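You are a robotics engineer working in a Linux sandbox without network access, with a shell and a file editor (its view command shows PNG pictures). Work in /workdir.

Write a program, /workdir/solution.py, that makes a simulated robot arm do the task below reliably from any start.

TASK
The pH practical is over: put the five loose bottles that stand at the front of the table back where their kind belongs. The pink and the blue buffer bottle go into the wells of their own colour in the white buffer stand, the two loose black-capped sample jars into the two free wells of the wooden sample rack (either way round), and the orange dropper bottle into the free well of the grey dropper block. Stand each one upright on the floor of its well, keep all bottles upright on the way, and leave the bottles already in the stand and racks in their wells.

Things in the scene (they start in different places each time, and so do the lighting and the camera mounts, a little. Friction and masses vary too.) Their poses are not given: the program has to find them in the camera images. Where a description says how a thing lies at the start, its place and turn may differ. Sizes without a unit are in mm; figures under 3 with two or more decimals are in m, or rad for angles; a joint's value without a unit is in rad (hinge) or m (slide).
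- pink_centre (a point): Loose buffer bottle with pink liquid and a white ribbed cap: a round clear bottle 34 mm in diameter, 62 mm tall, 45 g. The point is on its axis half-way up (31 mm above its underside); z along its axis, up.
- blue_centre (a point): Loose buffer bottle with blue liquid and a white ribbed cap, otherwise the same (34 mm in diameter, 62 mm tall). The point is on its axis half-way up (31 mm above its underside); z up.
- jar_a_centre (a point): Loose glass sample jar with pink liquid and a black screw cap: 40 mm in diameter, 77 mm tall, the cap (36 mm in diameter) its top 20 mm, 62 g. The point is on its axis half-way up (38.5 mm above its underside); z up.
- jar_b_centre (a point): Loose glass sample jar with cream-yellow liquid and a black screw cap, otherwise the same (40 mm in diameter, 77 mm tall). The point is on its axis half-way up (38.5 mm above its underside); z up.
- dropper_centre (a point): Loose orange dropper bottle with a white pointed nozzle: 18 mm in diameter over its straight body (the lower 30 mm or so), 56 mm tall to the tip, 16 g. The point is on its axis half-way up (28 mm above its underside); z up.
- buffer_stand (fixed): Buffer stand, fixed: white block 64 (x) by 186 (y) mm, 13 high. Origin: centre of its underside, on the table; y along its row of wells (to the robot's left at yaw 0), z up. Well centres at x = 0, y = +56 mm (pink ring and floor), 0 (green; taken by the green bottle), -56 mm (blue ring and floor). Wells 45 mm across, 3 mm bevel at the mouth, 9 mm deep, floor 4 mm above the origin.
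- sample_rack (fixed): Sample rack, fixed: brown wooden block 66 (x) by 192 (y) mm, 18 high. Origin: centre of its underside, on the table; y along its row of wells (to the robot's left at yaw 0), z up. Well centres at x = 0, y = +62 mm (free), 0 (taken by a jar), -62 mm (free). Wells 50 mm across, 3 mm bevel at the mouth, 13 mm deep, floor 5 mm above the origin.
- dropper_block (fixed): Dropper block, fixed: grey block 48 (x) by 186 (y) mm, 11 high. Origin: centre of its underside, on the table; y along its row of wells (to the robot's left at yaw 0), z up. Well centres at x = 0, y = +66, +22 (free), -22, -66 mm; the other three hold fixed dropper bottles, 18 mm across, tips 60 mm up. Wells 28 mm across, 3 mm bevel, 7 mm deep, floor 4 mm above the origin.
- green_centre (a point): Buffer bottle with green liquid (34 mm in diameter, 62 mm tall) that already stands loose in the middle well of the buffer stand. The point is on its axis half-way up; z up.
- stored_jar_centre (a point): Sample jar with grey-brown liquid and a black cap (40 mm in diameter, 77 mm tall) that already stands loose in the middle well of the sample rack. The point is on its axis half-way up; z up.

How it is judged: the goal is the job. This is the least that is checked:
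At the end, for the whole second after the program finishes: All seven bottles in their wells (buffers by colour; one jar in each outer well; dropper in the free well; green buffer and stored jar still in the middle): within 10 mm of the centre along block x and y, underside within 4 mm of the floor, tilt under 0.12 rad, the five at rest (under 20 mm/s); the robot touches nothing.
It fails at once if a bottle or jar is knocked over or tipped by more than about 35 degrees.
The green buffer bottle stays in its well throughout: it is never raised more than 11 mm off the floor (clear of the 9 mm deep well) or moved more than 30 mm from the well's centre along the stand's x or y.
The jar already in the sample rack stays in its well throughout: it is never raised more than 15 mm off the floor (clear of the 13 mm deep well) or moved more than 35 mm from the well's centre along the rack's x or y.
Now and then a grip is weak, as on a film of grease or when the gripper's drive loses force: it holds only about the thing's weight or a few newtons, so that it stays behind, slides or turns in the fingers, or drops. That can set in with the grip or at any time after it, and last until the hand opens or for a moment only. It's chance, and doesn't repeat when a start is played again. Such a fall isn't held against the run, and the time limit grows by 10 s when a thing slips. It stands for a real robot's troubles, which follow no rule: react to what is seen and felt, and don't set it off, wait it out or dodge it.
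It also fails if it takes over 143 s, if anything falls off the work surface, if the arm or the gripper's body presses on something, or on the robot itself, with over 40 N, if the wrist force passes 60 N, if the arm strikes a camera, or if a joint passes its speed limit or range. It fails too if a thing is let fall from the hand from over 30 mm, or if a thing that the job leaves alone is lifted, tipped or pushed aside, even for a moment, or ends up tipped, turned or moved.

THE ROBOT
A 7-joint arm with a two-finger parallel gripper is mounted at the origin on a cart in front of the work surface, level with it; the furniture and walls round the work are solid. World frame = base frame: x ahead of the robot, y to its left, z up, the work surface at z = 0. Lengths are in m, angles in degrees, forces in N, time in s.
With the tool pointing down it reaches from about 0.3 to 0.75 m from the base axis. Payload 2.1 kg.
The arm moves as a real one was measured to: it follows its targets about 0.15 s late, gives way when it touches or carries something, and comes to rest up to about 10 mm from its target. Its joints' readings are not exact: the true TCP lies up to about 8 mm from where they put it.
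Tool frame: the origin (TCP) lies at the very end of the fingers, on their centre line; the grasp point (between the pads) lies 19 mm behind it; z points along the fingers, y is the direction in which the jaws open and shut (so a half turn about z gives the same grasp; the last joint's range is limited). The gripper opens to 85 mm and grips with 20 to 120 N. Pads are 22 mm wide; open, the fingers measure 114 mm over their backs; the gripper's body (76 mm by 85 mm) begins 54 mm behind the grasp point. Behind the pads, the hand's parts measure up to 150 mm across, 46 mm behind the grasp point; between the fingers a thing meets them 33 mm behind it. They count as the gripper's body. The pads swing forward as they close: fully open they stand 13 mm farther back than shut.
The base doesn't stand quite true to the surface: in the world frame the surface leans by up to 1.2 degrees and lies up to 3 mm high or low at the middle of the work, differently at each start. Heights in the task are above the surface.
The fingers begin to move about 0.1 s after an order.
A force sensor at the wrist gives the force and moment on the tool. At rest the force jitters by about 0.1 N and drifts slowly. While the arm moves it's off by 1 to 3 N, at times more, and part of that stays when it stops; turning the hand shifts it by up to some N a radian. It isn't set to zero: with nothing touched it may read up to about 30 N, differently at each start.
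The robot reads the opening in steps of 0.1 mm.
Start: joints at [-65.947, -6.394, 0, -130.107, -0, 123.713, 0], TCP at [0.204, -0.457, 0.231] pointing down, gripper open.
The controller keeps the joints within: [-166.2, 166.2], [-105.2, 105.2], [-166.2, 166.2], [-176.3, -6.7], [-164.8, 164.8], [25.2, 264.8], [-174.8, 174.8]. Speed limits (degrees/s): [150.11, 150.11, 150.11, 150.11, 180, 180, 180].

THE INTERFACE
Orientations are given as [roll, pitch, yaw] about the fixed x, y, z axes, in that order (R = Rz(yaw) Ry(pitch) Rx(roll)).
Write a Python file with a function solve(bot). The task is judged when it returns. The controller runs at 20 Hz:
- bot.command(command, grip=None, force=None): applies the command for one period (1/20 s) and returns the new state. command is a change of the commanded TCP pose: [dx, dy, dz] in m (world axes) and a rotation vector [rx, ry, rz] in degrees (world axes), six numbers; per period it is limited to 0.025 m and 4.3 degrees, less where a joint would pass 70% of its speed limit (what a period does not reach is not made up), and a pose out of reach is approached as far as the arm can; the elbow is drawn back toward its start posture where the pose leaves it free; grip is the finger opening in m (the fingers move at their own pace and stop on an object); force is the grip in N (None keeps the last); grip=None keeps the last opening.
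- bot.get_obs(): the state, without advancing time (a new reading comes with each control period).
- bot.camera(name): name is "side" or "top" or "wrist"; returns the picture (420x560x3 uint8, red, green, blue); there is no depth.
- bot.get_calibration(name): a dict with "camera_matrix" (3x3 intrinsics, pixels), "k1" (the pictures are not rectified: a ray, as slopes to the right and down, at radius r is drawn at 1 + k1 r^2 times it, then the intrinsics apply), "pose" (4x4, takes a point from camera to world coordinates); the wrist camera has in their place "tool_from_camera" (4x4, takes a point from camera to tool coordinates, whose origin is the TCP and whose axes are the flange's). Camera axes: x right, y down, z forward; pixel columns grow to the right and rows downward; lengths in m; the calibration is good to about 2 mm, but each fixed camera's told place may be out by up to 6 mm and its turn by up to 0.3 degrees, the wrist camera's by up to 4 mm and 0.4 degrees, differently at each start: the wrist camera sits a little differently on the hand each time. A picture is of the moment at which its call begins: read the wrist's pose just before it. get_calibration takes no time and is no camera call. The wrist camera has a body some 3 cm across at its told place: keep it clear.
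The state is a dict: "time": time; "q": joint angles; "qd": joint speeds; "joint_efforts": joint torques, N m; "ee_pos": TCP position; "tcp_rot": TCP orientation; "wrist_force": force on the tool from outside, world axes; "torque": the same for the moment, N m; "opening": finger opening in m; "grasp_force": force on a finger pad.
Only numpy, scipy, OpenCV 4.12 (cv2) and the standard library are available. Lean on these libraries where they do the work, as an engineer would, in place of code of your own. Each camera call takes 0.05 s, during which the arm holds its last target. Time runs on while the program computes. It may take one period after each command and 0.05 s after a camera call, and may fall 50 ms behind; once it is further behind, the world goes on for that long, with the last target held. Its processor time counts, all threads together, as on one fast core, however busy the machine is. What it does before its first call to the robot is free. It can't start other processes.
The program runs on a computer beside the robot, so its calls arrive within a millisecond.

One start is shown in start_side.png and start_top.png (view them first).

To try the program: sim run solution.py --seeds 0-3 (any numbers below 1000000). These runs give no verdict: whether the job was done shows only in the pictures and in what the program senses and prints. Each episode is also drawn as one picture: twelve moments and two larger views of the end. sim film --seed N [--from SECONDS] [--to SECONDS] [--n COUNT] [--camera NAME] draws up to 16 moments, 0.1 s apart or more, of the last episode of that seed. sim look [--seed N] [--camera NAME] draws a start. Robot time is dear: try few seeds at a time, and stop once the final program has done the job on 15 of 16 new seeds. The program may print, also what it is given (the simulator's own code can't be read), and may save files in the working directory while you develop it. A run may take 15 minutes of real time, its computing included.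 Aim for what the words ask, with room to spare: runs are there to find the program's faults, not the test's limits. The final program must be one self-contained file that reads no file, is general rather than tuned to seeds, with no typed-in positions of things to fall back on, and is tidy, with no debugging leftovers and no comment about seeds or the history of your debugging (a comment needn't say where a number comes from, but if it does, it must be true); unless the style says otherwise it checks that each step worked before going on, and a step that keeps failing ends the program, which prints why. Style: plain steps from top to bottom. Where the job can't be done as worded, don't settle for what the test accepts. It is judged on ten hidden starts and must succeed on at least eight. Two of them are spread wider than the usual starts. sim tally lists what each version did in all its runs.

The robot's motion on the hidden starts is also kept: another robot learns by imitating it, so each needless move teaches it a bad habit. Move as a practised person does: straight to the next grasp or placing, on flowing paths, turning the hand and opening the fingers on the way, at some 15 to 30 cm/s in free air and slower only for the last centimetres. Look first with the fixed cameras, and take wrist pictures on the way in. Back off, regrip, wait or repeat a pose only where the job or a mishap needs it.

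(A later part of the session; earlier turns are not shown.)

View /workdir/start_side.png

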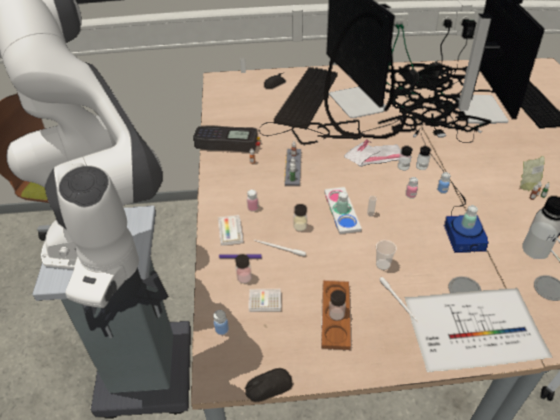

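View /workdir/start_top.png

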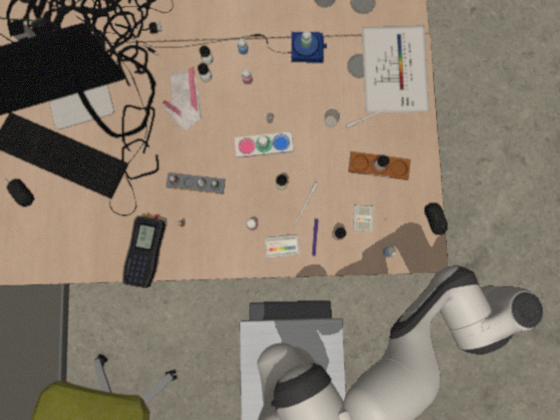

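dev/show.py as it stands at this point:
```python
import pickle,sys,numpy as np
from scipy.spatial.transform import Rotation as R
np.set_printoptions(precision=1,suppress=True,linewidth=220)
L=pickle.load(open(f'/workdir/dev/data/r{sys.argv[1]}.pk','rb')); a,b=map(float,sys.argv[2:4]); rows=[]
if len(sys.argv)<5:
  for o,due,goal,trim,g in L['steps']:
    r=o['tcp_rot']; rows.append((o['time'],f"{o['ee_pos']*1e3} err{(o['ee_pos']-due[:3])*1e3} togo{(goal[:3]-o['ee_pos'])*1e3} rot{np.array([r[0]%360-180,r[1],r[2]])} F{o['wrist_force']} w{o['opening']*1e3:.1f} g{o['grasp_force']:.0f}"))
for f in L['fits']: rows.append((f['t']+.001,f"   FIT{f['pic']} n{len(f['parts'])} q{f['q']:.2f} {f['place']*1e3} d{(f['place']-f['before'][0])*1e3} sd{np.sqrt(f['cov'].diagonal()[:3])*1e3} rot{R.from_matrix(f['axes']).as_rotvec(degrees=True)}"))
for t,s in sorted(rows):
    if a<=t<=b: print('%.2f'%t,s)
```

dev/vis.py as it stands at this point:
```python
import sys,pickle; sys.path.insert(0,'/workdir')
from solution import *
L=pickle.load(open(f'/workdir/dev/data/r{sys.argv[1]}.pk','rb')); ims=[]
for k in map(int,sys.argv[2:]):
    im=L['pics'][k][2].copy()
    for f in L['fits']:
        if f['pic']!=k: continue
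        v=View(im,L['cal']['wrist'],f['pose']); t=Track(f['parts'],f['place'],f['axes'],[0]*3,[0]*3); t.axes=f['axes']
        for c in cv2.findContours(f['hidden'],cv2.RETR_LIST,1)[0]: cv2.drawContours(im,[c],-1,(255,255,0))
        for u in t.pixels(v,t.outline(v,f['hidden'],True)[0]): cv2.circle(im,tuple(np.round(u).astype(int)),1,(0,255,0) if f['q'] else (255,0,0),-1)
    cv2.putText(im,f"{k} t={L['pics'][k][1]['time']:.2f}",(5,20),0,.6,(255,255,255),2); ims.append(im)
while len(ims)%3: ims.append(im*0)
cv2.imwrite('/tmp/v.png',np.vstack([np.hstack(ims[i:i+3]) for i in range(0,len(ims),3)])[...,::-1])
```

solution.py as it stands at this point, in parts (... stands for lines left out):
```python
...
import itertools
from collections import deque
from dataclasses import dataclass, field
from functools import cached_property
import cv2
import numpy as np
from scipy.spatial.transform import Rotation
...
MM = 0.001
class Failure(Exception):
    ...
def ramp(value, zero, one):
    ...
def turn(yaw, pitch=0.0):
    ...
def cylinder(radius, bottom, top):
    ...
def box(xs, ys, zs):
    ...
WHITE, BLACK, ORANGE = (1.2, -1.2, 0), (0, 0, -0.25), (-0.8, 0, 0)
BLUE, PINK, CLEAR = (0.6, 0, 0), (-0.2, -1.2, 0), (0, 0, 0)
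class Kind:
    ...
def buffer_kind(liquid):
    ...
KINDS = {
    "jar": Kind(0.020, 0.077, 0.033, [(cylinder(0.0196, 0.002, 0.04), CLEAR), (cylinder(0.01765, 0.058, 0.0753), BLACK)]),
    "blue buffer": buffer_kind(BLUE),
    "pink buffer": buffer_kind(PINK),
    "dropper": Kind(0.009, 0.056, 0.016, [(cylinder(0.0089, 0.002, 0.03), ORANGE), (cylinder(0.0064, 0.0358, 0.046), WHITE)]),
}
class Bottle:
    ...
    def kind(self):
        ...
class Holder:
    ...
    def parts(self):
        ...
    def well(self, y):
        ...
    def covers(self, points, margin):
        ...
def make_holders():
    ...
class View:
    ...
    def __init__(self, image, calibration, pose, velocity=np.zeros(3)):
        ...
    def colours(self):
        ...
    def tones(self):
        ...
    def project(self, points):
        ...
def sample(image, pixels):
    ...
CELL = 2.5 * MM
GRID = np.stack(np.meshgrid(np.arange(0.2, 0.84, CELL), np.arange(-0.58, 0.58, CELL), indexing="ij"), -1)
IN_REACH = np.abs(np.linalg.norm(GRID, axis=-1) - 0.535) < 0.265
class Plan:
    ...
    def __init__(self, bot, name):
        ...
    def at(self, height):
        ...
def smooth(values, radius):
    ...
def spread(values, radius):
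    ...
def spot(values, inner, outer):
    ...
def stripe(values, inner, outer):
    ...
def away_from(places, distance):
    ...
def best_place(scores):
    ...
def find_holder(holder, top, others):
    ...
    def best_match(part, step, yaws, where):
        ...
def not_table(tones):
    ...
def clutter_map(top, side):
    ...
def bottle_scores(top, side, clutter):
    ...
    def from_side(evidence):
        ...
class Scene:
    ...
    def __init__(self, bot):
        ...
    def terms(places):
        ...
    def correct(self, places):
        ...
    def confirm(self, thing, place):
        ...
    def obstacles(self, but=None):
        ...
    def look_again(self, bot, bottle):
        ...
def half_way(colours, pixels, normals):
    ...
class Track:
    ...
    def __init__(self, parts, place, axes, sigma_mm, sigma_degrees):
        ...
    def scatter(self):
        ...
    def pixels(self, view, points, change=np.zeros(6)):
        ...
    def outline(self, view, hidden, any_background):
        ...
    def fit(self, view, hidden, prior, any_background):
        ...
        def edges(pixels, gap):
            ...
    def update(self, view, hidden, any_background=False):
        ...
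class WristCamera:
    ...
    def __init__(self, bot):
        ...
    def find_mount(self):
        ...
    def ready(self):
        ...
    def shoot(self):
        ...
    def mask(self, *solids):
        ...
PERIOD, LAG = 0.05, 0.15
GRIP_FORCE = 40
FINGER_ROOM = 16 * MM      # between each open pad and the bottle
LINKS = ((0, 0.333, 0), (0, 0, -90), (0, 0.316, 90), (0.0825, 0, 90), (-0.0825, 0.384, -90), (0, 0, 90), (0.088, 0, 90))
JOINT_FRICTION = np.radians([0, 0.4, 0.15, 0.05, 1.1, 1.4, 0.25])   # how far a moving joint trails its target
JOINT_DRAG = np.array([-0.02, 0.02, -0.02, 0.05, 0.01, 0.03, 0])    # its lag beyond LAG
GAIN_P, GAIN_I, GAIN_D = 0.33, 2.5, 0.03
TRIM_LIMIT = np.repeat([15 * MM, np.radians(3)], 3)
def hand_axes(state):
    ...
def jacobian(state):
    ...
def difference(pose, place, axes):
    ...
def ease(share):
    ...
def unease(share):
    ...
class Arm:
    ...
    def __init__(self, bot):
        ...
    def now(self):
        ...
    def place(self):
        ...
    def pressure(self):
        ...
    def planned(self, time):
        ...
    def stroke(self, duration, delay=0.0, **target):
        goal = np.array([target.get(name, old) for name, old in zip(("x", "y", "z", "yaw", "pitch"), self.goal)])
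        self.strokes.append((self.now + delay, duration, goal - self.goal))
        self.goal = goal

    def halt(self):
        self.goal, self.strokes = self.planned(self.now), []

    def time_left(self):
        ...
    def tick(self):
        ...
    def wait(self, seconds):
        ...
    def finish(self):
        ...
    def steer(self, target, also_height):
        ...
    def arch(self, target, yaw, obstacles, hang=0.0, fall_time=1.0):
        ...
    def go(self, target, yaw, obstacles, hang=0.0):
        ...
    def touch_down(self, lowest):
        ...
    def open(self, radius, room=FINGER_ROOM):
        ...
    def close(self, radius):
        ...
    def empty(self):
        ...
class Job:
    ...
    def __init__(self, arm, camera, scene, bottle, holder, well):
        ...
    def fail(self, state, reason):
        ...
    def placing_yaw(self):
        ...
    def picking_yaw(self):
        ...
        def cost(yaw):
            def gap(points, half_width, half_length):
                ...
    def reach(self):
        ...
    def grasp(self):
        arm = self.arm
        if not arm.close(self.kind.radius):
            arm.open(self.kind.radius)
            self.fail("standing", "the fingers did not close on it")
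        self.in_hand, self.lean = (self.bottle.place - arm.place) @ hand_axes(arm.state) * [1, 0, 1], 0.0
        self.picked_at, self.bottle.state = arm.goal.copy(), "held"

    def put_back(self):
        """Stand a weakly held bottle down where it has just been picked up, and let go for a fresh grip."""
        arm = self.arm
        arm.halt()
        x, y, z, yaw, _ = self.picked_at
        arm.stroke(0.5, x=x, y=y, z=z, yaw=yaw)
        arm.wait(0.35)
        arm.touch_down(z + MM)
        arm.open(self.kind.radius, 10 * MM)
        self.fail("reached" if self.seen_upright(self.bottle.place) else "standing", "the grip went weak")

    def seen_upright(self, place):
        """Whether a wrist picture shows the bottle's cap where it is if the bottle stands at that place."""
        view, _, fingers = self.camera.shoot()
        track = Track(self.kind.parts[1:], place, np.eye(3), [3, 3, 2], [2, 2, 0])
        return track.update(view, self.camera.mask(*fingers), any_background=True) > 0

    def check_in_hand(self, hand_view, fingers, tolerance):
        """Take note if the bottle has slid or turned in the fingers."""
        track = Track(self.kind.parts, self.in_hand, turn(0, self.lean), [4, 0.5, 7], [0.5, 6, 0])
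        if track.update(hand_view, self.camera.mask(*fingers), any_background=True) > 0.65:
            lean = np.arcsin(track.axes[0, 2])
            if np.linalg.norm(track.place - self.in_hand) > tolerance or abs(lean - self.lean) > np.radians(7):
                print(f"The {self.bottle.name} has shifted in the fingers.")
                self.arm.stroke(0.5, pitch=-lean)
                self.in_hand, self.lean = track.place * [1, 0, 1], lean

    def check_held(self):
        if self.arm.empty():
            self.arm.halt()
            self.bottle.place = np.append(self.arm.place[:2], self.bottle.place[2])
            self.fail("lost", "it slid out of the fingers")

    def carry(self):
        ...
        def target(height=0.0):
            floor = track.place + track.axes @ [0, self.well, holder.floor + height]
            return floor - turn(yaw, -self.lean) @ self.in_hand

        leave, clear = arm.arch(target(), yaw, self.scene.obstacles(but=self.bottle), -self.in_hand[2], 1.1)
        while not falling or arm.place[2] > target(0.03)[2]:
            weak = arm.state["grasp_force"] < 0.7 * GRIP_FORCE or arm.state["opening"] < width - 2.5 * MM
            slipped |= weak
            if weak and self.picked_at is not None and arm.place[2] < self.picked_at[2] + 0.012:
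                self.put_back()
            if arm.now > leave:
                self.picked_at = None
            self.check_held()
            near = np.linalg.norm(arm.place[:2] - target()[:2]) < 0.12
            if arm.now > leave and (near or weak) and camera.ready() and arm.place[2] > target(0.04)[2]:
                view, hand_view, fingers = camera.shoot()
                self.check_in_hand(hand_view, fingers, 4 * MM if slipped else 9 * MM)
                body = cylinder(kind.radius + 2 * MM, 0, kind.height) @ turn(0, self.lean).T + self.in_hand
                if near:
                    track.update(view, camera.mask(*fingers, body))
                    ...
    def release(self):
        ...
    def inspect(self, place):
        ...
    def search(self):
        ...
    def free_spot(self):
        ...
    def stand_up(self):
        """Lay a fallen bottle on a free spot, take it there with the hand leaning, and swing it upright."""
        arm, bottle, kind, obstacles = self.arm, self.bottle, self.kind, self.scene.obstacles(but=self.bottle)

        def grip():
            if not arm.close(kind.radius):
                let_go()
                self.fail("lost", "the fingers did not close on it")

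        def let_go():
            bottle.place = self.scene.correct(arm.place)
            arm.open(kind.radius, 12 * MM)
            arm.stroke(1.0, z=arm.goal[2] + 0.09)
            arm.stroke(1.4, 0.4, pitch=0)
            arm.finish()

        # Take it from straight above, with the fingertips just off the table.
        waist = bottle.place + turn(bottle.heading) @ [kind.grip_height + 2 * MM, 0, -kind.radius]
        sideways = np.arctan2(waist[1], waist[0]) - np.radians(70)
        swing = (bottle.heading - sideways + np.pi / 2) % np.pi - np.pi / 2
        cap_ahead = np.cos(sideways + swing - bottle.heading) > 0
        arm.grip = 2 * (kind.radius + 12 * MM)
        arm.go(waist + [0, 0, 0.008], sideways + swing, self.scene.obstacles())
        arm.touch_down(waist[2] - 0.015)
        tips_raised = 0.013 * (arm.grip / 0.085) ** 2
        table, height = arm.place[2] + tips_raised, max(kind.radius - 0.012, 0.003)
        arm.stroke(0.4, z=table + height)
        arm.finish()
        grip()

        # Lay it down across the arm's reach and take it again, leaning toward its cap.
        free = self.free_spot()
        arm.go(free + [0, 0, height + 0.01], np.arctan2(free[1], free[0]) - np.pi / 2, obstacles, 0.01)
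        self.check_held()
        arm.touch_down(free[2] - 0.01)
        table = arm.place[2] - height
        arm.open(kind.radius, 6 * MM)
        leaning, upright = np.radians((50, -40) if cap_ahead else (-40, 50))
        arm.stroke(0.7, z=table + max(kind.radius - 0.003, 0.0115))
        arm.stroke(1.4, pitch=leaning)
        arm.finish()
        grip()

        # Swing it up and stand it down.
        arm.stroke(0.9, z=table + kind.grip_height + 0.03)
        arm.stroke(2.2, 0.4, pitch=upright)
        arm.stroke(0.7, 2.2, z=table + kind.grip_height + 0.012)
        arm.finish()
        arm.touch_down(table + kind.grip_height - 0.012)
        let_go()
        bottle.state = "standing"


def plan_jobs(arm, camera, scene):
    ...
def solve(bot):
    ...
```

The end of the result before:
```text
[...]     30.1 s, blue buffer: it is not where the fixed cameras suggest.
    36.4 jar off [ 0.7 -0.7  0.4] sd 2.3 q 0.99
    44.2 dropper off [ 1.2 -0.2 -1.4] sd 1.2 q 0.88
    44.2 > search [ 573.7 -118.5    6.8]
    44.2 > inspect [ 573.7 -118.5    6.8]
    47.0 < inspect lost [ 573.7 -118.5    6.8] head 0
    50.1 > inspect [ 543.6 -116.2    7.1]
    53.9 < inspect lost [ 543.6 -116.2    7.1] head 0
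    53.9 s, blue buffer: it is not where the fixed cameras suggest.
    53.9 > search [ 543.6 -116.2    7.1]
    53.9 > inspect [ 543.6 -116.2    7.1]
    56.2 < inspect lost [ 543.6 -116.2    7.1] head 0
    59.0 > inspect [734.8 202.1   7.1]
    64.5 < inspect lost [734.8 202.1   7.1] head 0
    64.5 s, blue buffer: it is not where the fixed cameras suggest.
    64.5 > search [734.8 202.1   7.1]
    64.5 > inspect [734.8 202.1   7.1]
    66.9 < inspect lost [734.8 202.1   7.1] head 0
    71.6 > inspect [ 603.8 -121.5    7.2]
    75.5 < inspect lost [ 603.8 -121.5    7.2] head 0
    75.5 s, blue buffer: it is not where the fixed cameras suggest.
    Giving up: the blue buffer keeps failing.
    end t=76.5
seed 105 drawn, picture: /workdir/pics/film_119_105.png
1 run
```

```bash
cd /workdir/dev; python3 - <<'E'
import pickle,cv2,numpy as np
L=pickle.load(open('data/r105.pk','rb'));P=[p for p in L['pics'] if 19.5<p[1]['time']<31]
ims=[cv2.putText(p[2].copy(),'%.1f'%p[1]['time'],(5,20),0,.7,(255,255,0),2) for p in P][-9:]
while len(ims)%3: ims.append(ims[0]*0)
cv2.imwrite('/tmp/v.png',np.vstack([np.hstack(ims[i:i+3]) for i in range(0,len(ims),3)])[...,::-1])
E
python3 show.py 105 19.9 21.3 | cut -c1-150; python3 show.py 104 54 55.5 f
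```

View /tmp/v.png

```text
19.92 [ 519.8 -104.9  136.8] err[-3.7 -6.3  2.5] togo[  3.7 -14.9 -98.1] rot[  0.5  -0.3 -97.2] F[3.5 0.3 4.5] w33.5 g40
19.97 [ 520.8 -109.4  135.5] err[-2.7 -4.2  3.6] togo[  2.8 -10.4 -96.9] rot[  0.6  -0.2 -97.2] F[4.2 1.1 5.2] w33.5 g40
20.02 [ 521.  -112.5  132.1] err[-2.4 -2.   3.5] togo[  2.6  -7.3 -93.4] rot[  0.6  -0.1 -97.1] F[3.7 1.7 5.8] w33.5 g40
20.07 [ 520.5 -114.8  126.4] err[-2.9 -0.4  1.9] togo[  3.   -5.  -87.7] rot[  0.4  -0.1 -97.1] F[4.  1.2 5.1] w33.5 g40
20.07    FIT26 n1 q0.78 [530.4 -64.1   7.3] d[ 0.   0.  -0.1] sd[1.1 2.7 1.7] rot[-0.5 -0.1 -6.8]
20.07    FIT26 n2 q0.76 [ -3.6  -0.3 -20.2] d[-3.5 -0.3  3.7] sd[0.6 0.4 0.8] rot[ 0.1 -0.9 -0. ]
20.17 [ 519.9 -118.3  111.4] err[-3.6  0.4 -2.8] togo[  3.8  -1.5 -72.8] rot[ -0.   -0.2 -97.1] F[3.7 0.7 4. ] w33.5 g40
20.22 [ 520.  -119.2  104.1] err[-3.5  0.3 -4.1] togo[  3.7  -0.6 -65.5] rot[ -0.1  -0.2 -97. ] F[3.5 0.7 4.5] w33.5 g40
20.27 [ 520.8 -119.5   97.4] err[-2.8  0.3 -4.4] togo[  2.9  -0.3 -58.8] rot[ -0.1  -0.2 -97. ] F[3.7 0.6 5. ] w33.5 g40
20.32 [ 521.7 -119.3   90.8] err[-1.8  0.5 -4.2] togo[  1.9  -0.5 -52.2] rot[ -0.1  -0.2 -97. ] F[4.5 0.1 4.4] w33.5 g40
20.37 [ 522.6 -118.8   84.4] err[-1.   1.  -3.8] togo[  1.1  -0.9 -45.8] rot[ -0.   -0.2 -97. ] F[3.9 1.4 5.1] w36.3 g0
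20.37    FIT27 n1 q0.62 [530.2 -64.1   7.6] d[-0.1  0.   0.3] sd[1.1 3.7 1.7] rot[-0.5 -0.1 -6.8]
20.37    FIT27 n2 q0.91 [ -2.9  -0.1 -28.2] d[-2.8 -0.1 -4.3] sd[0.6 0.4 0.7] rot[ 0.3  0.1 -0. ]
20.47 [ 523.6 -118.2   71.9] err[-0.   1.6 -2.7] togo[ -0.4  -4.3 -28.6] rot[  0.   -0.2 -96.9] F[3.3 2.4 8.1] w36.6 g2
20.52 [ 528.5 -119.2   70.6] err[4.8 0.6 2.4] togo[ -5.2  -3.2 -27.3] rot[  0.8  -0.3 -97. ] F[ 6.   2.3 13.8] w36.6 g4
20.57 [ 530.9 -119.9   69.8] err[ 7.3  0.4 18.2] togo[-8.1 -2.4 72. ] rot[  1.2  -0.3 -97. ] F[ 6.1  1.8 18.3] w36.6 g7
20.62 [ 532.6 -120.7   68.8] err[ 9.1 -0.4 16.9] togo[-9.8 -1.6 73.1] rot[  1.5  -0.2 -96.9] F[ 7.9  1.4 24.2] w36.6 g10
20.67 [ 533.2 -121.5   68.3] err[ 9.7 -1.2 15.7] togo[-10.4  -0.7  73.5] rot[  1.6  -0.3 -96.8] F[ 8.6  1.5 25.8] w36.6 g11
20.72 [ 533.5 -122.2   68.6] err[10.  -1.8 14.4] togo[-10.7  -0.   73.2] rot[  1.6  -0.3 -96.7] F[ 7.6  1.7 21.9] w36.6 g9
20.77 [ 534.3 -122.7   69.5] err[10.9 -2.1 12.8] togo[-11.5   0.5  72.4] rot[  1.7  -0.3 -96.6] F[ 8.   1.5 22.9] w30.9 g20
20.82 [ 534.5 -122.7   71.1] err[11.1 -2.  10.7] togo[-11.7   0.5  70.7] rot[  1.7  -0.2 -96.6] F[ 8.9  1.7 18.5] w23.7 g27
20.87 [ 534.5 -122.7   72.9] err[11.2 -1.8  7.4] togo[-11.7   0.5  69. ] rot[  1.6  -0.2 -96.6] F[10.4  1.  14.3] w16.9 g33
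20.92 [ 533.1 -122.6   74.6] err[ 9.9 -1.3  3.1] togo[-10.3   0.3  67.2] rot[  1.3  -0.1 -96.7] F[ 7.8  1.8 13. ] w10.6 g31
20.97 [ 529.8 -122.3   77. ] err[ 6.7 -0.7 -1.5] togo[-6.9  0.  64.9] rot[  0.6   0.  -96.7] F[6.8 1.3 9.5] w3.2 g27
21.02 [ 525.3 -122.    80.6] err[  2.5   0.1 -22. ] togo[ 4.4 -0.2 49.4] rot[ -0.2   0.1 -96.6] F[3.9 1.9 5.1] w0.3 g4
21.07 [ 520.7 -121.9   84.8] err[ -2.2   0.3 -18. ] togo[ 9.1 -0.4 45.2] rot[ -1.    0.3 -96.6] F[3.3 2.1 3.1] w0.0 g0
21.12 [ 518.8 -121.8   91.1] err[ -4.3   0.4 -12.5] togo[11.  -0.4 38.9] rot[ -1.3   0.4 -96.7] F[3.8 1.7 4.4] w0.0 g0
21.17 [ 518.9 -122.1   97.9] err[-4.5  0.1 -7.1] togo[10.9 -0.1 32.1] rot[ -1.1   0.5 -96.8] F[3.4 1.2 5.3] w0.0 g0
21.22 [ 519.9 -122.3  104.2] err[-4.  -0.1 -3.1] togo[ 9.9 -0.  25.8] rot[ -0.8   0.6 -97. ] F[3.5 1.6 5.7] w0.0 g0
21.27 [ 520.7 -122.   109.4] err[-3.8  0.2 -0.8] togo[ 9.1 -0.2 20.6] rot[ -0.6   0.6 -97.5] F[3.8 1.2 5.3] w0.0 g0
54.18    FIT37 n1 q0.99 [615.9 244.6   7.4] d[-0.6 -0.  -0.7] sd[1.8 1.1 1.8] rot[ 0.2 -0.1  3.7]
54.18    FIT37 n2 q0.79 [ -1.3  -0.1 -17.4] d[-1.8 -0.1 -1.3] sd[1.6 0.4 3.4] rot[ 0.2  1.4 -0. ]
55.23    FIT38 n1 q0.00 [615.3 267.1  15.6] d[0. 0. 0.] sd[3. 3. 2.] rot[0. 0. 0.]
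```

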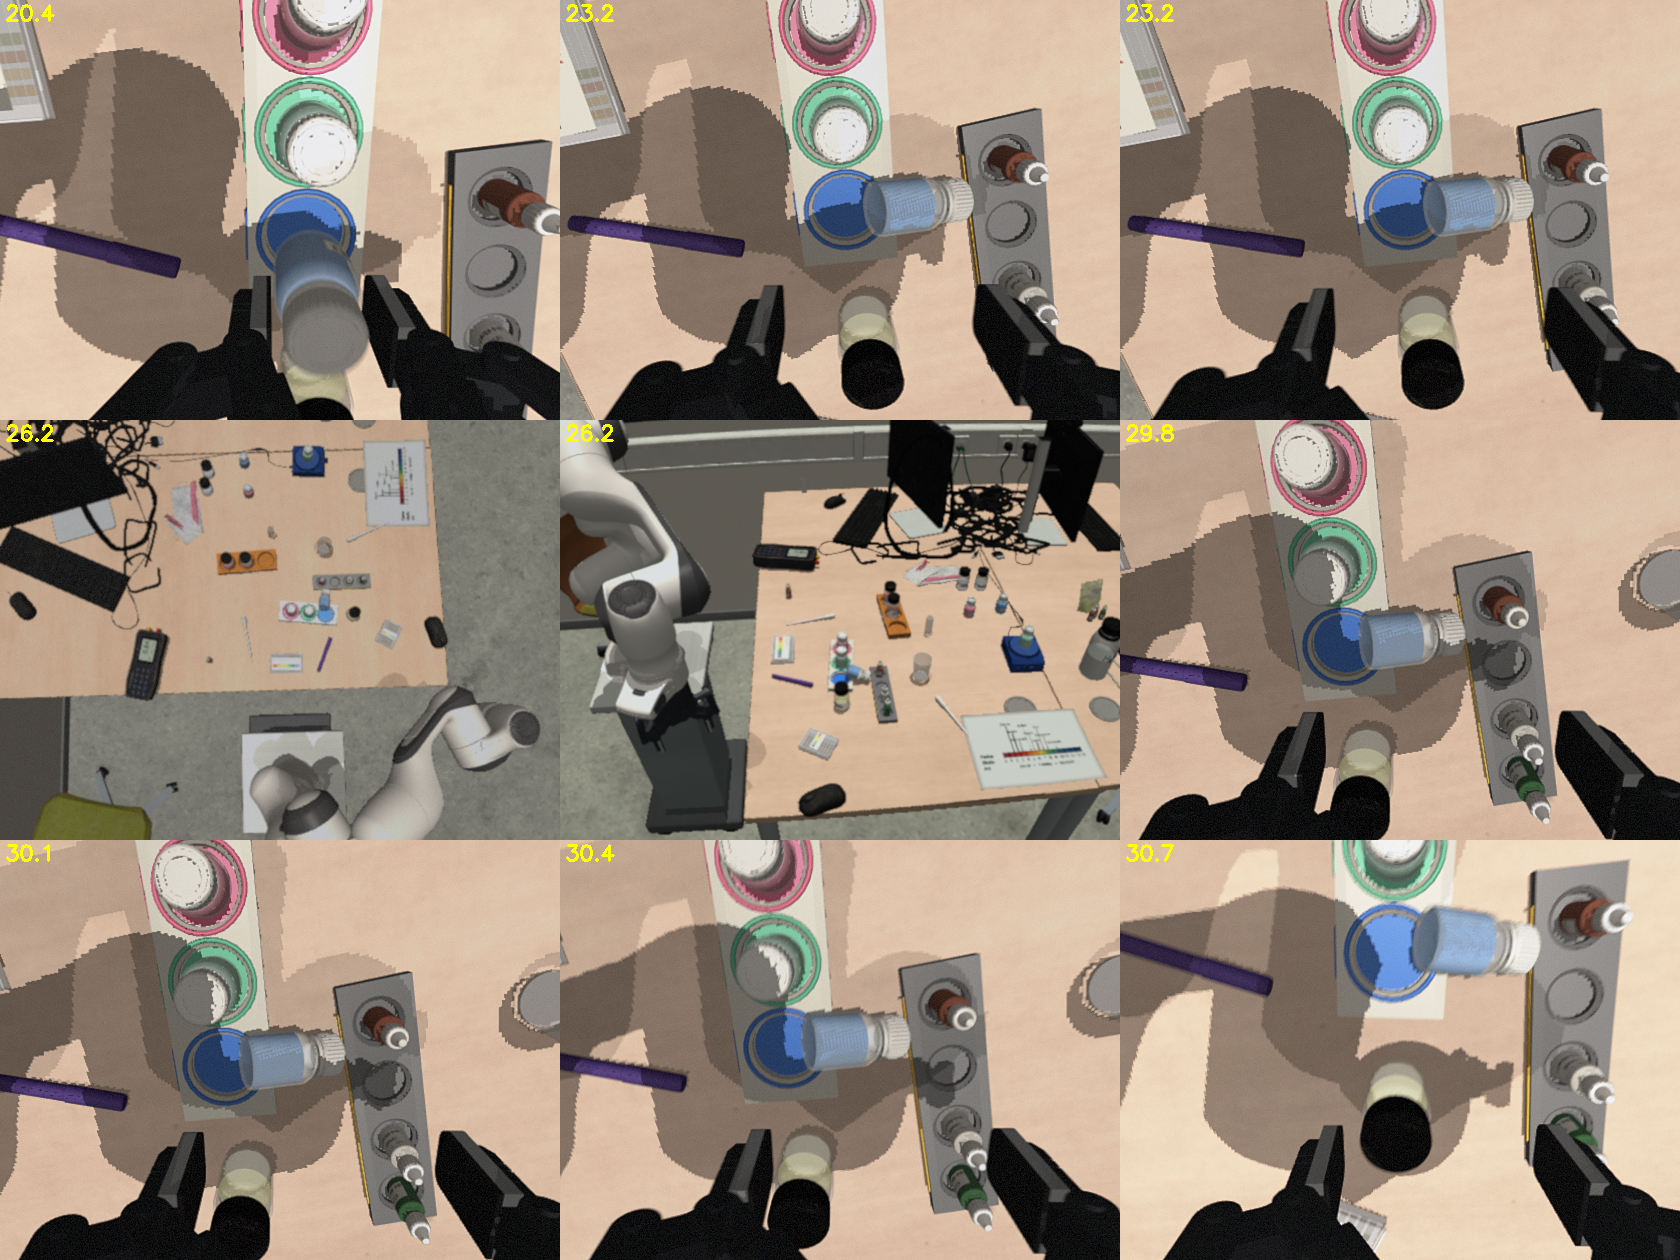

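```bash
cd /workdir/dev; python3 - <<'E'
import pickle,numpy as np,sys
sys.path.insert(0,'/workdir')
from solution import *
np.set_printoptions(precision=0,suppress=True,linewidth=200)
for s,a,b in((104,36,53),(102,36,49)):
  L=pickle.load(open(f'data/r{s}.pk','rb'))
  for o,due,goal,trim,g in L['steps'][::10]:
    if a<o['time']<b: print('%.1f'%o['time'],o['ee_pos']*1e3,np.degrees(due[3:]),'q',np.array(o['q']),'qd %.0f'%np.abs(o['qd']).max(),'trim',trim[:3]*1e3,np.degrees(trim[3:]),'w%.0f'%(o['opening']*1e3))
L=pickle.load(open('data/r105.pk','rb'));kind=KINDS['blue buffer']
np.set_printoptions(precision=1)
for t,place in((23.2,[.5298,-.1223,.0066]),(29.8,[.5737,-.1185,.0068])):
  f=[f for f in L['fits'] if abs(f['t']-t)<.1][-1];view=View(L['pics'][f['pic']][2],L['cal']['wrist'],f['pose']);place=np.array(place)
  for up,sz,sr in((0,3,1),(.006,7,1),(.006,7,5),(.012,4,4)):
    gs=[Track(kind.parts, place + [0, 0, kind.radius+up] - turn(h) @ [kind.height / 2, 0, 0],turn(h, np.pi / 2), [12, 12, sz], [sr, sr, 8]) for h in np.arange(24) * np.pi / 12]
    for g in gs: g.update(view,f['hidden'])
    q=[g.update(view,f['hidden']) for g in gs];g=gs[np.argmax(q)];print(t,up,sz,sr,np.array(q)*100,g.place*1e3,g.axes[:,2])
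for s in (102,104):
  L=pickle.load(open(f'data/r{s}.pk','rb'));F=[f for f in L['fits'] if abs(f['axes'][2,2])<.5];print(s,[round(f['q'],2) for f in F if f['q']])
E
```

```text
36.2 [549. 309.  11.] [-114.    0.] q [  28.   34.    1. -109.   -1.  143.  144.] qd 1 trim [-3. -0.  5.] [0. 1. 0.] w42
36.7 [547. 308.  12.] [-114.    0.] q [  28.   34.    1. -110.   -1.  143.  144.] qd 1 trim [-5. -1.  6.] [0. 1. 0.] w16
37.2 [546. 307.  51.] [-114.    0.] q [  28.   29.    1. -110.   -1.  139.  144.] qd 20 trim [-4. -0.  6.] [0. 0. 0.] w16
37.7 [529. 301. 106.] [-108.    0.] q [  28.   21.    1. -113.   -1.  134.  139.] qd 30 trim [-3.  1.  0.] [ 1. -0.  1.] w16
38.2 [454. 273. 107.] [-83.   0.] q [  28.   10.    3. -130.   -1.  140.  116.] qd 56 trim [-1.  1.  7.] [ 1. -1.  1.] w16
38.7 [388. 246.  91.] [-61.   0.] q [  28.    1.    5. -145.   -0.  147.   93.] qd 28 trim [1. 2. 6.] [ 1. -1.  2.] w16
39.2 [380. 245.  31.] [-57.   0.] q [  28.   10.    5. -147.   -1.  157.   89.] qd 19 trim [3. 4. 3.] [ 1. -0.  1.] w16
39.7 [382. 247.  21.] [-57.   0.] q [  29.   12.    4. -146.   -1.  158.   90.] qd 3 trim [3. 2. 2.] [-0. -0. -0.] w16
40.2 [382. 246.  16.] [-57.   0.] q [  30.   13.    3. -146.   -2.  159.   91.] qd 1 trim [2. 1. 0.] [-0. -0. -1.] w30
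40.7 [378. 245.  15.] [-57.  -5.] q [  34.   13.   -0. -146.  -11.  158.  100.] qd 57 trim [1. 1. 1.] [-0. -1. -1.] w30
41.2 [378. 239.  27.] [-57. -24.] q [  49.   14.   -8. -142.  -39.  143.  133.] qd 52 trim [6. 3. 4.] [-0. -2. -2.] w30
41.7 [382. 246.  23.] [-57. -39.] q [  58.   21.   -9. -134.  -48.  130.  147.] qd 8 trim [7. 8. 3.] [ 0. -2. -1.] w30
42.2 [384. 248.  25.] [-57. -40.] q [  59.   21.   -9. -134.  -48.  130.  148.] qd 1 trim [4. 3. 3.] [-0. -2. -0.] w30
42.7 [382. 246.  24.] [-57. -40.] q [  59.   21.  -10. -134.  -48.  130.  148.] qd 1 trim [2. 1. 3.] [-0. -1.  1.] w12
43.2 [384. 244.  35.] [-57. -40.] q [  60.   19.  -10. -135.  -48.  129.  146.] qd 11 trim [-0.  1.  4.] [ 0. -0.  1.] w12
43.7 [380. 248.  57.] [-57. -31.] q [  57.   12.  -11. -139.  -42.  135.  137.] qd 41 trim [-1. -4.  3.] [0. 1. 1.] w12
44.2 [381. 244.  60.] [-57.  -5.] q [  45.    6.  -11. -146.   -7.  151.   98.] qd 123 trim [ 0. -6.  4.] [0. 0. 1.] w12
44.7 [373. 241.  60.] [-57.  26.] q [  31.    9.   -8. -142.   40.  137.   47.] qd 65 trim [4. 3. 3.] [ 1. -0.  2.] w12
45.2 [382. 247.  57.] [-57.  47.] q [  18.   20.   -5. -132.   52.  117.   29.] qd 18 trim [9. 4. 3.] [ 2. -1.  1.] w12
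45.7 [384. 246.  43.] [-57.  50.] q [  13.   24.   -2. -130.   54.  116.   26.] qd 8 trim [5. 4. 4.] [ 2. -1.  1.] w12
46.2 [383. 248.  43.] [-57.  50.] q [  10.   24.    1. -130.   53.  116.   26.] qd 5 trim [2. 1. 0.] [ 1. -0.  0.] w12
46.7 [383. 244.  38.] [-57.  50.] q [   8.   24.    3. -131.   53.  118.   27.] qd 6 trim [-0. -1.  0.] [-0. -0. -0.] w12
47.2 [380. 244.  29.] [-57.  50.] q [   6.   25.    5. -131.   52.  120.   27.] qd 4 trim [-1. -0.  1.] [-0.  0.  0.] w12
47.7 [380. 246.  26.] [-57.  50.] q [   5.   26.    7. -130.   51.  120.   27.] qd 3 trim [-0.  1.  1.] [-0.  1.  1.] w40
48.2 [382. 247.  48.] [-57.  50.] q [   3.   23.    8. -130.   49.  118.   30.] qd 19 trim [ 2. -1.  3.] [-0.  1. -0.] w42
48.7 [384. 243. 110.] [-57.  38.] q [   5.    8.   10. -136.   43.  122.   42.] qd 45 trim [-5.  1.  2.] [-1.  0. -1.] w42
49.2 [381. 246. 116.] [-57.  12.] q [  14.   -2.   15. -144.   19.  140.   71.] qd 69 trim [-6.  3.  2.] [-0.  0. -1.] w42
49.7 [375. 246. 114.] [-57.   0.] q [  17.   -3.   16. -146.    2.  142.   89.] qd 2 trim [-4. -0.  1.] [ 0. -0. -1.] w42
50.2 [378. 244. 115.] [-57.   0.] q [  19.   -3.   14. -146.    1.  143.   89.] qd 5 trim [2. 1. 3.] [ 0. -1. -1.] w42
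50.8 [375. 251. 107.] [-67.   0.] q [  21.   -2.   13. -146.   -0.  145.   99.] qd 40 trim [2. 1. 2.] [ 0. -1. -1.] w50
51.4 [377. 257.  62.] [-78.   0.] q [  23.    5.   11. -146.   -2.  152.  114.] qd 14 trim [ 3.  2. -0.] [ 0. -0. -2.] w50
51.9 [378. 259.  28.] [-78.   0.] q [  25.   11.    8. -145.   -4.  156.  115.] qd 2 trim [3. 3. 1.] [ 0. -0. -1.] w50
52.4 [378. 258.  28.] [-78.   0.] q [  26.   11.    7. -145.   -4.  156.  115.] qd 2 trim [3. 3. 1.] [ 0. -0. -1.] w16
52.9 [383. 260.  71.] [-78.   0.] q [  27.    5.    7. -145.   -2.  150.  114.] qd 32 trim [1. 2. 6.] [ 1. -1.  0.] w16
36.0 [567.   2.  49.] [-90.   0.] q [   3.   21.   -3. -124.    1.  145.   89.] qd 15 trim [1. 2. 2.] [ 0. -1. -1.] w38
36.5 [571.   1.  23.] [-90.   0.] q [   3.   25.   -3. -123.    2.  148.   89.] qd 0 trim [4. 3. 3.] [ 1. -0. -1.] w38
37.0 [570.   1.  15.] [-90.   0.] q [   2.   26.   -2. -123.    2.  149.   89.] qd 4 trim [4. 3. 1.] [ 1. -0. -1.] w38
37.5 [572.   2.  13.] [-90.   0.] q [   2.   26.   -2. -122.    2.  149.   89.] qd 2 trim [4. 3. 0.] [ 1. -0. -1.] w52
38.0 [567.  -2.  16.] [-90.  12.] q [  -9.   26.    6. -122.   15.  146.   75.] qd 61 trim [4. 2. 2.] [ 2. -1.  0.] w52
38.5 [568.   5.  18.] [-90.  38.] q [ -29.   35.   17. -113.   36.  130.   48.] qd 36 trim [12.  2.  6.] [ 3. -2.  1.] w52
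39.0 [577.  -2.  22.] [-90.  50.] q [ -36.   41.   20. -107.   40.  121.   41.] qd 3 trim [11. -1.  7.] [ 2. -2.  0.] w52
39.5 [575.   2.  22.] [-90.  50.] q [ -36.   41.   20. -107.   40.  121.   41.] qd 1 trim [3. 2. 5.] [ 1. -1. -0.] w52
40.0 [573.   3.  21.] [-90.  50.] q [ -36.   41.   20. -108.   40.  121.   41.] qd 1 trim [-1.  1.  5.] [ 1. -0. -1.] w46
40.5 [572.   3.  28.] [-90.  50.] q [ -36.   40.   20. -108.   40.  120.   42.] qd 8 trim [-2. -0.  5.] [-0.  0. -1.] w37
41.0 [573.  -7.  62.] [-90.  46.] q [ -36.   34.   20. -111.   39.  121.   46.] qd 19 trim [-4.  1.  3.] [-0.  1. -1.] w37
41.5 [571.  -0.  66.] [-90.  24.] q [ -24.   24.   16. -119.   25.  135.   63.] qd 58 trim [-6.  4.  3.] [-1.  1. -0.] w37
42.0 [570.   7.  69.] [-90.  -8.] q [  -0.   20.    3. -123.  -13.  141.  102.] qd 74 trim [-5.  2.  2.] [-1.  0. -1.] w37
42.5 [566.  -1.  66.] [-90. -33.] q [  18.   26.   -6. -116.  -37.  127.  128.] qd 30 trim [ 8. -0.  6.] [-2. -1. -1.] w37
43.0 [575.   7.  55.] [-90. -40.] q [  23.   31.   -9. -112.  -42.  123.  135.] qd 2 trim [9. 0. 7.] [-1. -2. -1.] w37
43.5 [573.   2.  53.] [-90. -40.] q [  24.   31.  -10. -112.  -42.  123.  135.] qd 2 trim [4. 0. 3.] [-1. -1. -0.] w37
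44.0 [573.   1.  50.] [-90. -40.] q [  25.   31.  -11. -113.  -42.  124.  135.] qd 2 trim [2. 2. 0.] [ 0. -1.  0.] w37
44.5 [571.   2.  41.] [-90. -40.] q [  25.   32.  -11. -113.  -41.  126.  135.] qd 2 trim [1. 1. 1.] [ 0. -0.  0.] w37
45.0 [571.   0.  39.] [-90. -40.] q [  26.   32.  -12. -113.  -41.  126.  134.] qd 1 trim [1. 1. 1.] [0. 0. 0.] w64
45.5 [574.   1.  70.] [-90. -40.] q [  27.   29.  -13. -113.  -39.  123.  132.] qd 18 trim [1. 3. 2.] [0. 0. 0.] w64
46.0 [573.   3. 126.] [-90. -29.] q [  24.   19.  -13. -117.  -30.  126.  120.] qd 40 trim [-5. -3. -2.] [1. 1. 1.] w64
46.5 [572.  -1. 128.] [-90.  -8.] q [  12.   14.  -10. -121.   -7.  134.   98.] qd 45 trim [-6. -3. -1.] [1. 0. 1.] w64
47.0 [567.  -2. 125.] [-90.   0.] q [   7.   14.   -7. -122.    2.  134.   88.] qd 3 trim [-4.  1.  1.] [ 1. -0.  1.] w64
47.5 [568.   1. 127.] [-90.   0.] q [   6.   13.   -6. -122.    2.  135.   88.] qd 2 trim [0. 2. 3.] [ 1. -1.  0.] w64
48.1 [569.   0. 112.] [-90.   0.] q [   5.   15.   -5. -123.    2.  138.   88.] qd 6 trim [2. 2. 3.] [ 1. -1. -0.] w72
48.7 [569.   0.  68.] [-90.   0.] q [   4.   19.   -4. -123.    2.  143.   88.] qd 13 trim [2. 2. 1.] [ 1. -1. -1.] w72
23.2 0 3 1 [0. 0. 0. 0. 0. 0. 0. 0. 0. 0. 0. 0. 0. 0. 0. 0. 0. 0. 0. 0. 0. 0. 0. 0.] [ 498.8 -122.3   23.6] [1. 0. 0.]
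23.2 0.006 7 1 [0. 0. 0. 0. 0. 0. 0. 0. 0. 0. 0. 0. 0. 0. 0. 0. 0. 0. 0. 0. 0. 0. 0. 0.] [ 498.8 -122.3   29.6] [1. 0. 0.]
23.2 0.006 7 5 [0. 0. 0. 0. 0. 0. 0. 0. 0. 0. 0. 0. 0. 0. 0. 0. 0. 0. 0. 0. 0. 0. 0. 0.] [ 498.8 -122.3   29.6] [1. 0. 0.]
23.2 0.012 4 4 [0. 0. 0. 0. 0. 0. 0. 0. 0. 0. 0. 0. 0. 0. 0. 0. 0. 0. 0. 0. 0. 0. 0. 0.] [ 498.8 -122.3   35.6] [1. 0. 0.]
29.8 0 3 1 [0. 0. 0. 0. 0. 0. 0. 0. 0. 0. 0. 0. 0. 0. 0. 0. 0. 0. 0. 0. 0. 0. 0. 0.] [ 542.7 -118.5   23.8] [1. 0. 0.]
29.8 0.006 7 1 [0. 0. 0. 0. 0. 0. 0. 0. 0. 0. 0. 0. 0. 0. 0. 0. 0. 0. 0. 0. 0. 0. 0. 0.] [ 542.7 -118.5   29.8] [1. 0. 0.]
29.8 0.006 7 5 [0. 0. 0. 0. 0. 0. 0. 0. 0. 0. 0. 0. 0. 0. 0. 0. 0. 0. 0. 0. 0. 0. 0. 0.] [ 542.7 -118.5   29.8] [1. 0. 0.]
29.8 0.012 4 4 [0. 0. 0. 0. 0. 0. 0. 0. 0. 0. 0. 0. 0. 0. 0. 0. 0. 0. 0. 0. 0. 0. 0. 0.] [ 542.7 -118.5   35.8] [1. 0. 0.]
102 [np.float64(0.62), np.float64(0.62)]
104 [np.float64(0.52), np.float64(0.7), np.float64(0.71), np.float64(0.44), np.float64(0.45), np.float64(0.62), np.float64(0.71), np.float64(0.72), np.float64(0.42), np.float64(0.45)]
```

```bash
cd /workdir/dev; cat > t15.py <<'E'
import pickle,numpy as np,sys,time
sys.path.insert(0,'/workdir')
from solution import *
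np.set_printoptions(precision=1,suppress=True,linewidth=200)
for s,n in((105,'blue buffer'),(102,'jar'),(104,'dropper')):
 L=pickle.load(open(f'data/r{s}.pk','rb'));kind=KINDS[n]
 F={}
 for f in L['fits']:
  if abs(f['axes'][2,2])<.5: F.setdefault(f['pic'],f)
 for f in F.values():
  view=View(L['pics'][f['pic']][2],L['cal']['wrist'],f['pose']);place=f['before'][0]+[kind.height/2,0,-kind.radius]
  solid = [(corners, contrast if any(contrast) else WHITE) for corners, contrast in kind.parts]
  for anyb,up,sz in ((0,0,3),(1,0,3),(1,.005,6)):
    gs=[Track(solid, place + [0, 0, kind.radius+up] - turn(h) @ [kind.height / 2, 0, 0],turn(h, np.pi / 2), [12, 12, sz], [2, 2, 8]) for h in np.arange(24) * np.pi / 12]
    for g in gs: g.update(view,f['hidden'],anyb)
    q=[g.update(view,f['hidden'],anyb) for g in gs];g=gs[np.argmax(q)];print(s,'%.1f'%f['t'],anyb,up,'%.2f'%max(q),place*1e3,g.place*1e3,g.axes[:,2])
E
python3 t15.py
```

```text
105 23.2 0 0 0.00 [ 529.8 -122.3    6.6] [ 498.8 -122.3   23.6] [1. 0. 0.]
105 23.2 1 0 0.47 [ 529.8 -122.3    6.6] [ 581.8 -125.6   23.8] [-1.  -0.1 -0. ]
105 23.2 1 0.005 0.44 [ 529.8 -122.3    6.6] [ 581.6 -124.7   25.8] [-1.  -0.1 -0. ]
105 29.8 0 0 0.00 [ 573.7 -118.5    6.8] [ 542.7 -118.5   23.8] [1. 0. 0.]
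105 29.8 1 0 0.44 [ 573.7 -118.5    6.8] [ 580.1 -124.9   23.2] [-1.   0.1  0. ]
105 29.8 1 0.005 0.57 [ 573.7 -118.5    6.8] [ 583.1 -117.5   40.6] [-1.   0.1  0. ]
105 46.8 0 0 0.00 [ 573.7 -118.5    6.8] [ 542.7 -118.5   23.8] [1. 0. 0.]
105 46.8 1 0 0.46 [ 573.7 -118.5    6.8] [ 541.5 -121.4   26.7] [ 1. -0.  0.]
105 46.8 1 0.005 0.47 [ 573.7 -118.5    6.8] [ 539.4 -115.2   40.1] [ 1. -0.  0.]
105 53.4 0 0 0.00 [ 543.6 -116.2    7.1] [ 512.6 -116.2   24.1] [1. 0. 0.]
105 53.4 1 0 0.53 [ 543.6 -116.2    7.1] [ 581.6 -126.    21.6] [-1.  0. -0.]
105 53.4 1 0.005 0.44 [ 543.6 -116.2    7.1] [540.3 -53.5  26.2] [-0.6 -0.8 -0. ]
105 55.9 0 0 0.00 [ 543.6 -116.2    7.1] [ 512.6 -116.2   24.1] [1. 0. 0.]
105 55.9 1 0 0.55 [ 543.6 -116.2    7.1] [540.  -55.   22.9] [-0.5 -0.8 -0.1]
105 55.9 1 0.005 0.00 [ 543.6 -116.2    7.1] [ 512.6 -116.2   29.1] [1. 0. 0.]
105 64.1 0 0 0.00 [734.8 202.1   7.1] [703.8 202.1  24.1] [1. 0. 0.]
105 64.1 1 0 0.47 [734.8 202.1   7.1] [719.1 166.8  19.6] [-0.  1.  0.]
105 64.1 1 0.005 0.48 [734.8 202.1   7.1] [702.2 215.1  43.2] [ 0. -1. -0.]
105 66.5 0 0 0.00 [734.8 202.1   7.1] [703.8 202.1  24.1] [1. 0. 0.]
105 66.5 1 0 0.51 [734.8 202.1   7.1] [717.9 167.2  26.5] [-0.  1.  0.]
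105 66.5 1 0.005 0.48 [734.8 202.1   7.1] [695.1 190.5  42.5] [ 0.7 -0.7  0. ]
105 75.2 0 0 0.00 [ 603.8 -121.5    7.2] [ 572.8 -121.5   24.2] [1. 0. 0.]
105 75.2 1 0 0.52 [ 603.8 -121.5    7.2] [ 621.7 -162.4   26.9] [-0.  1.  0.]
105 75.2 1 0.005 0.60 [ 603.8 -121.5    7.2] [ 539.5 -113.6   43.5] [ 1.  -0.1 -0. ]
102 20.8 0 0 0.00 [643.8 103.    5.3] [605.3 103.   25.3] [1. 0. 0.]
102 20.8 1 0 0.00 [643.8 103.    5.3] [605.3 103.   25.3] [1. 0. 0.]
102 20.8 1 0.005 0.00 [643.8 103.    5.3] [605.3 103.   30.3] [1. 0. 0.]
102 29.2 0 0 0.62 [586.1  62.    3.4] [572.7 101.7  25.9] [ 0.3 -0.9 -0. ]
102 29.2 1 0 0.53 [586.1  62.    3.4] [597.9  27.8  21.7] [-0.3  0.9  0.1]
102 29.2 1 0.005 0.48 [586.1  62.    3.4] [597.9  27.9  21.8] [-0.3  0.9  0.1]
104 20.9 0 0 0.00 [592.8 263.9   9.9] [564.8 263.9  18.9] [1. 0. 0.]
104 20.9 1 0 0.49 [592.8 263.9   9.9] [623.  283.6  18.9] [-0.6 -0.8 -0. ]
104 20.9 1 0.005 0.47 [592.8 263.9   9.9] [622.7 284.1  20.2] [-0.6 -0.8 -0. ]
104 30.9 0 0 0.72 [544.2 307.1   7.3] [538.8 291.5  23.2] [0.4 0.9 0. ]
104 30.9 1 0 0.69 [544.2 307.1   7.3] [539.3 290.7  19.5] [0.4 0.9 0. ]
104 30.9 1 0.005 0.69 [544.2 307.1   7.3] [538.5 291.6  24.3] [0.4 0.9 0. ]
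```

```bash
cd /workdir/dev; cat > t16.py <<'E'
import pickle,numpy as np,sys,time
sys.path.insert(0,'/workdir')
from solution import *
np.set_printoptions(precision=1,suppress=True,linewidth=200)
L=pickle.load(open(f'data/r105.pk','rb'));kind=KINDS['blue buffer'];ims=[]
for t0 in (23.2,29.8,75.2):
  f=[f for f in L['fits'] if abs(f['t']-t0)<.1][-1];im=L['pics'][f['pic']][2].copy();view=View(im.copy(),L['cal']['wrist'],f['pose'])
  g=Track(kind.parts,[.5395,-.115,.038],turn(0,np.pi/2),[12,12,5],[2,2,8])
  for i in range(3):
    c,cov,q=g.fit(view,f['hidden'],g.covariance,False);g.place+=c[:3];g.axes=Rotation.from_rotvec(c[3:]).as_matrix()@g.axes;print(t0,q,g.place*1e3,g.axes[:,2])
  for u in g.pixels(view,g.outline(view,f['hidden'],False)[0]): cv2.circle(im,tuple(np.round(u).astype(int)),1,(255,0,0),-1)
  ims.append(im)
cv2.imwrite('/tmp/v.png',np.hstack(ims)[...,::-1])
E
python3 t16.py
```

View /tmp/v.png

```text
23.2 0.35106382978723405 [ 537.2 -116.8   40. ] [ 1.  -0.1  0. ]
23.2 0.23157894736842105 [ 514.6 -110.    42.1] [ 1.  -0.2  0. ]
23.2 0.0 [ 498.8 -102.6   47.5] [ 1.  -0.2 -0. ]
29.8 0.21505376344086022 [ 515.7 -110.6   40.1] [ 1.  -0.1 -0. ]
29.8 0.25806451612903225 [ 515.8 -108.9   43.4] [ 1.  -0.1  0. ]
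29.8 0.2765957446808511 [ 515.8 -107.4   46.3] [ 1.  -0.2  0. ]
75.2 0.3763440860215054 [ 513.9 -113.    35.5] [ 1.  -0.1 -0. ]
75.2 0.3870967741935484 [ 513.7 -113.1   34.6] [ 1.  -0.1  0. ]
75.2 0.34408602150537637 [ 513.6 -113.4   33.4] [ 1.  -0.1  0. ]
```

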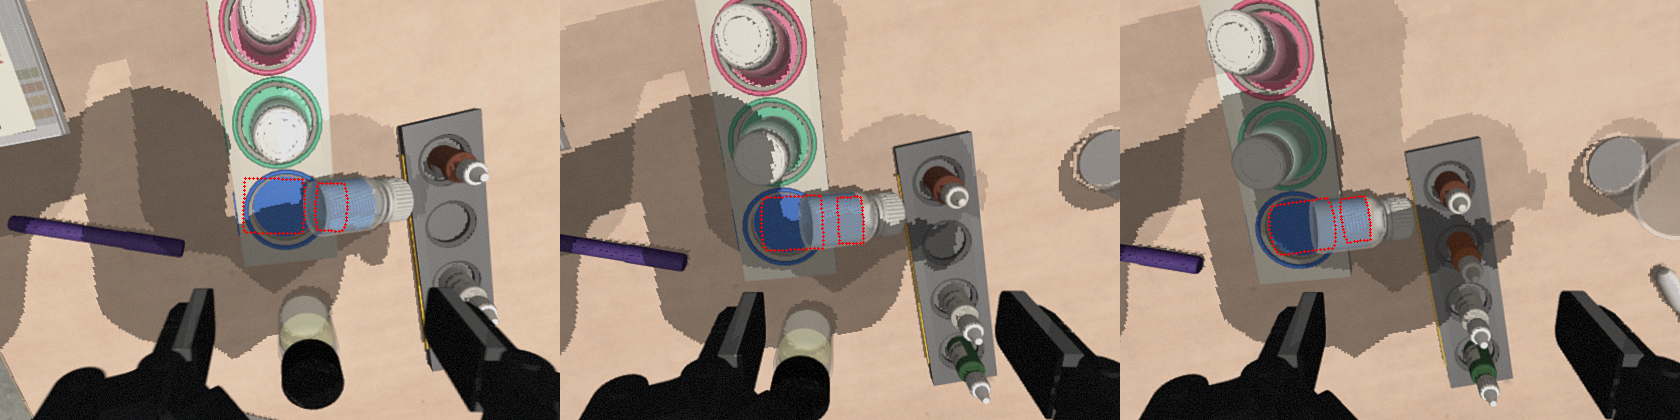

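```bash
cd /workdir; python3 - <<'E'
s=open('solution.py').read()
def rep(a,b):
    global s
    assert s.count(a)==1,a
    s=s.replace(a,b)
rep('''        self.strokes.append((self.now + delay, duration, goal - self.goal))
''','''        if np.any(goal != self.goal):
            self.strokes.append((self.now + delay, duration, goal - self.goal))
''')
rep('''        self.goal, self.strokes = self.planned(self.now), []
''','''        """Stop where the hand is bound for just now, but no lower than it is."""
        self.goal, self.strokes = self.planned(self.now), []
        self.goal[2] = max(self.goal[2], self.place[2])
''')
a=s.index("    def seen_upright"); b=s.index("    def check_in_hand")
s=s[:a]+'''    def seen_upright(self, place):
        """Whether a wrist picture shows the cap, or the whole outline, of the bottle standing at that place."""
        view, _, fingers = self.camera.shoot()
        hidden = self.camera.mask(*fingers)
        return any(Track(parts, place, np.eye(3), [3, 3, 2], [2, 2, 0]).update(view, hidden, any_background=True) > least
                   for parts, least in ((self.kind.parts[1:], 0), (self.kind.parts, 0.6)))

'''+s[b:]
rep("self.arm.stroke(0.5, pitch=-lean)","self.arm.stroke(0.5, pitch=-lean, z=self.arm.goal[2] + self.in_hand[2] - track.place[2])")
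rep('''            self.bottle.place = np.append(self.arm.place[:2], self.bottle.place[2])
''','')
rep('''                self.picked_at = None
            self.check_held()
            near = np.linalg.norm(arm.place[:2] - target()[:2]) < 0.12
''','''                self.picked_at = None
                if not weak:   # where it would land if it fell now
                    self.bottle.place = np.append(arm.planned(arm.now)[:2], self.bottle.place[2])
            self.check_held()
            distance = np.linalg.norm(arm.place[:2] - target()[:2])
            if slipped and falling and arm.pressure > 6 and distance < 8 * MM:
                break   # it has slid down in the fingers and so has landed early
            near = distance < 0.12
''')
rep('''        arm = self.arm
        self.bottle.place = arm.place + hand_axes(arm.state) @ self.in_hand
''','''        arm = self.arm
        self.bottle.place = self.holder.well(self.well)
''')
rep('''        arm.stroke(2.2, 0.4, pitch=upright)
        arm.stroke(0.7, 2.2, z''','''        arm.stroke(2.8, 0.4, pitch=upright)
        arm.stroke(0.7, 2.8, z''')
open('solution.py','w').write(s)
E
cd dev; cat > t17.py <<'E'
exec(open('t11.py').read().split('k=int')[0])
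np.set_printoptions(precision=0,suppress=True,linewidth=200)
def clear(c,yaw,tcp,w,obs):
    l=np.abs((obs[:,:2]-c[:2])@turn(yaw)[:2,:2]);h=obs[:,3]-tcp
    y=w/2+np.interp(h,[0,38,52,80],[.0145,.0145,.032,.034][:4]) if 0 else w/2+np.interp(h,[0,.038,.052,.08],[.0145,.0145,.032,.034])
    x=np.interp(h,[.03,.04],[.011,.018])
    return (np.linalg.norm(np.maximum(l-np.c_[x,y],0),axis=1)-np.minimum(obs[:,2],.02)).min()
def f(s):
    b=B(load(s));S=Scene(b);A=Arm(b);o=[]
    for j in plan_jobs(A,None,S):
        k=j.kind;y=j.picking_yaw();ob=S.obstacles(but=j.bottle);p=clear(j.bottle.place,y,k.grip_height,2*k.radius+.032,ob)
        w=j.holder.well(j.well);y=j.placing_yaw();ob=ob[~j.holder.covers(ob[:,:2],0)]
        o.append((s,j.bottle.name,p*1e3,1e3*clear(w,y,k.grip_height+w[2],2*k.radius+.028,ob),np.degrees(y-j.holder.yaw)));j.bottle.place=w;A.goal[3]=y
    return o
r=sum(Pool(4).map(f,[*range(24),*range(100,160)]),[])
for i in(2,3,4):
    print();[print(e[0],e[1],np.array(e[2:])) for e in sorted(r,key=lambda e:e[i] if i<4 else -e[i])[:8]]
E
python3 t17.py
```

```text

125 dropper [  9. 103. -90.]
130 dropper [ 10. 116. -90.]
127 dropper [ 10.  36. -90.]
110 pink buffer [ 14.  44. -90.]
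13 dropper [ 14.  64. -90.]
101 blue buffer [ 15.  63. -90.]
15 blue buffer [ 15.  98. -90.]
125 blue buffer [ 15. 116. -90.]

13 pink buffer [ 39.   4. -90.]
104 blue buffer [ 51.   7. -90.]
119 jar [ 28.  21. -90.]
145 pink buffer [206.  24. -90.]
22 dropper [108.  27. -90.]
10 dropper [ 86.  27. -90.]
15 jar [ 55.  28. -90.]
126 dropper [ 23.  30. -90.]

0 pink buffer [ 88.  74. -90.]
0 blue buffer [275. 168. -90.]
0 jar [ 82. 158. -90.]
0 dropper [120. 216. -90.]
0 jar [191.  98. -90.]
1 dropper [116. 117. -90.]
1 pink buffer [ 19. 144. -90.]
1 jar [157.  78. -90.]
```

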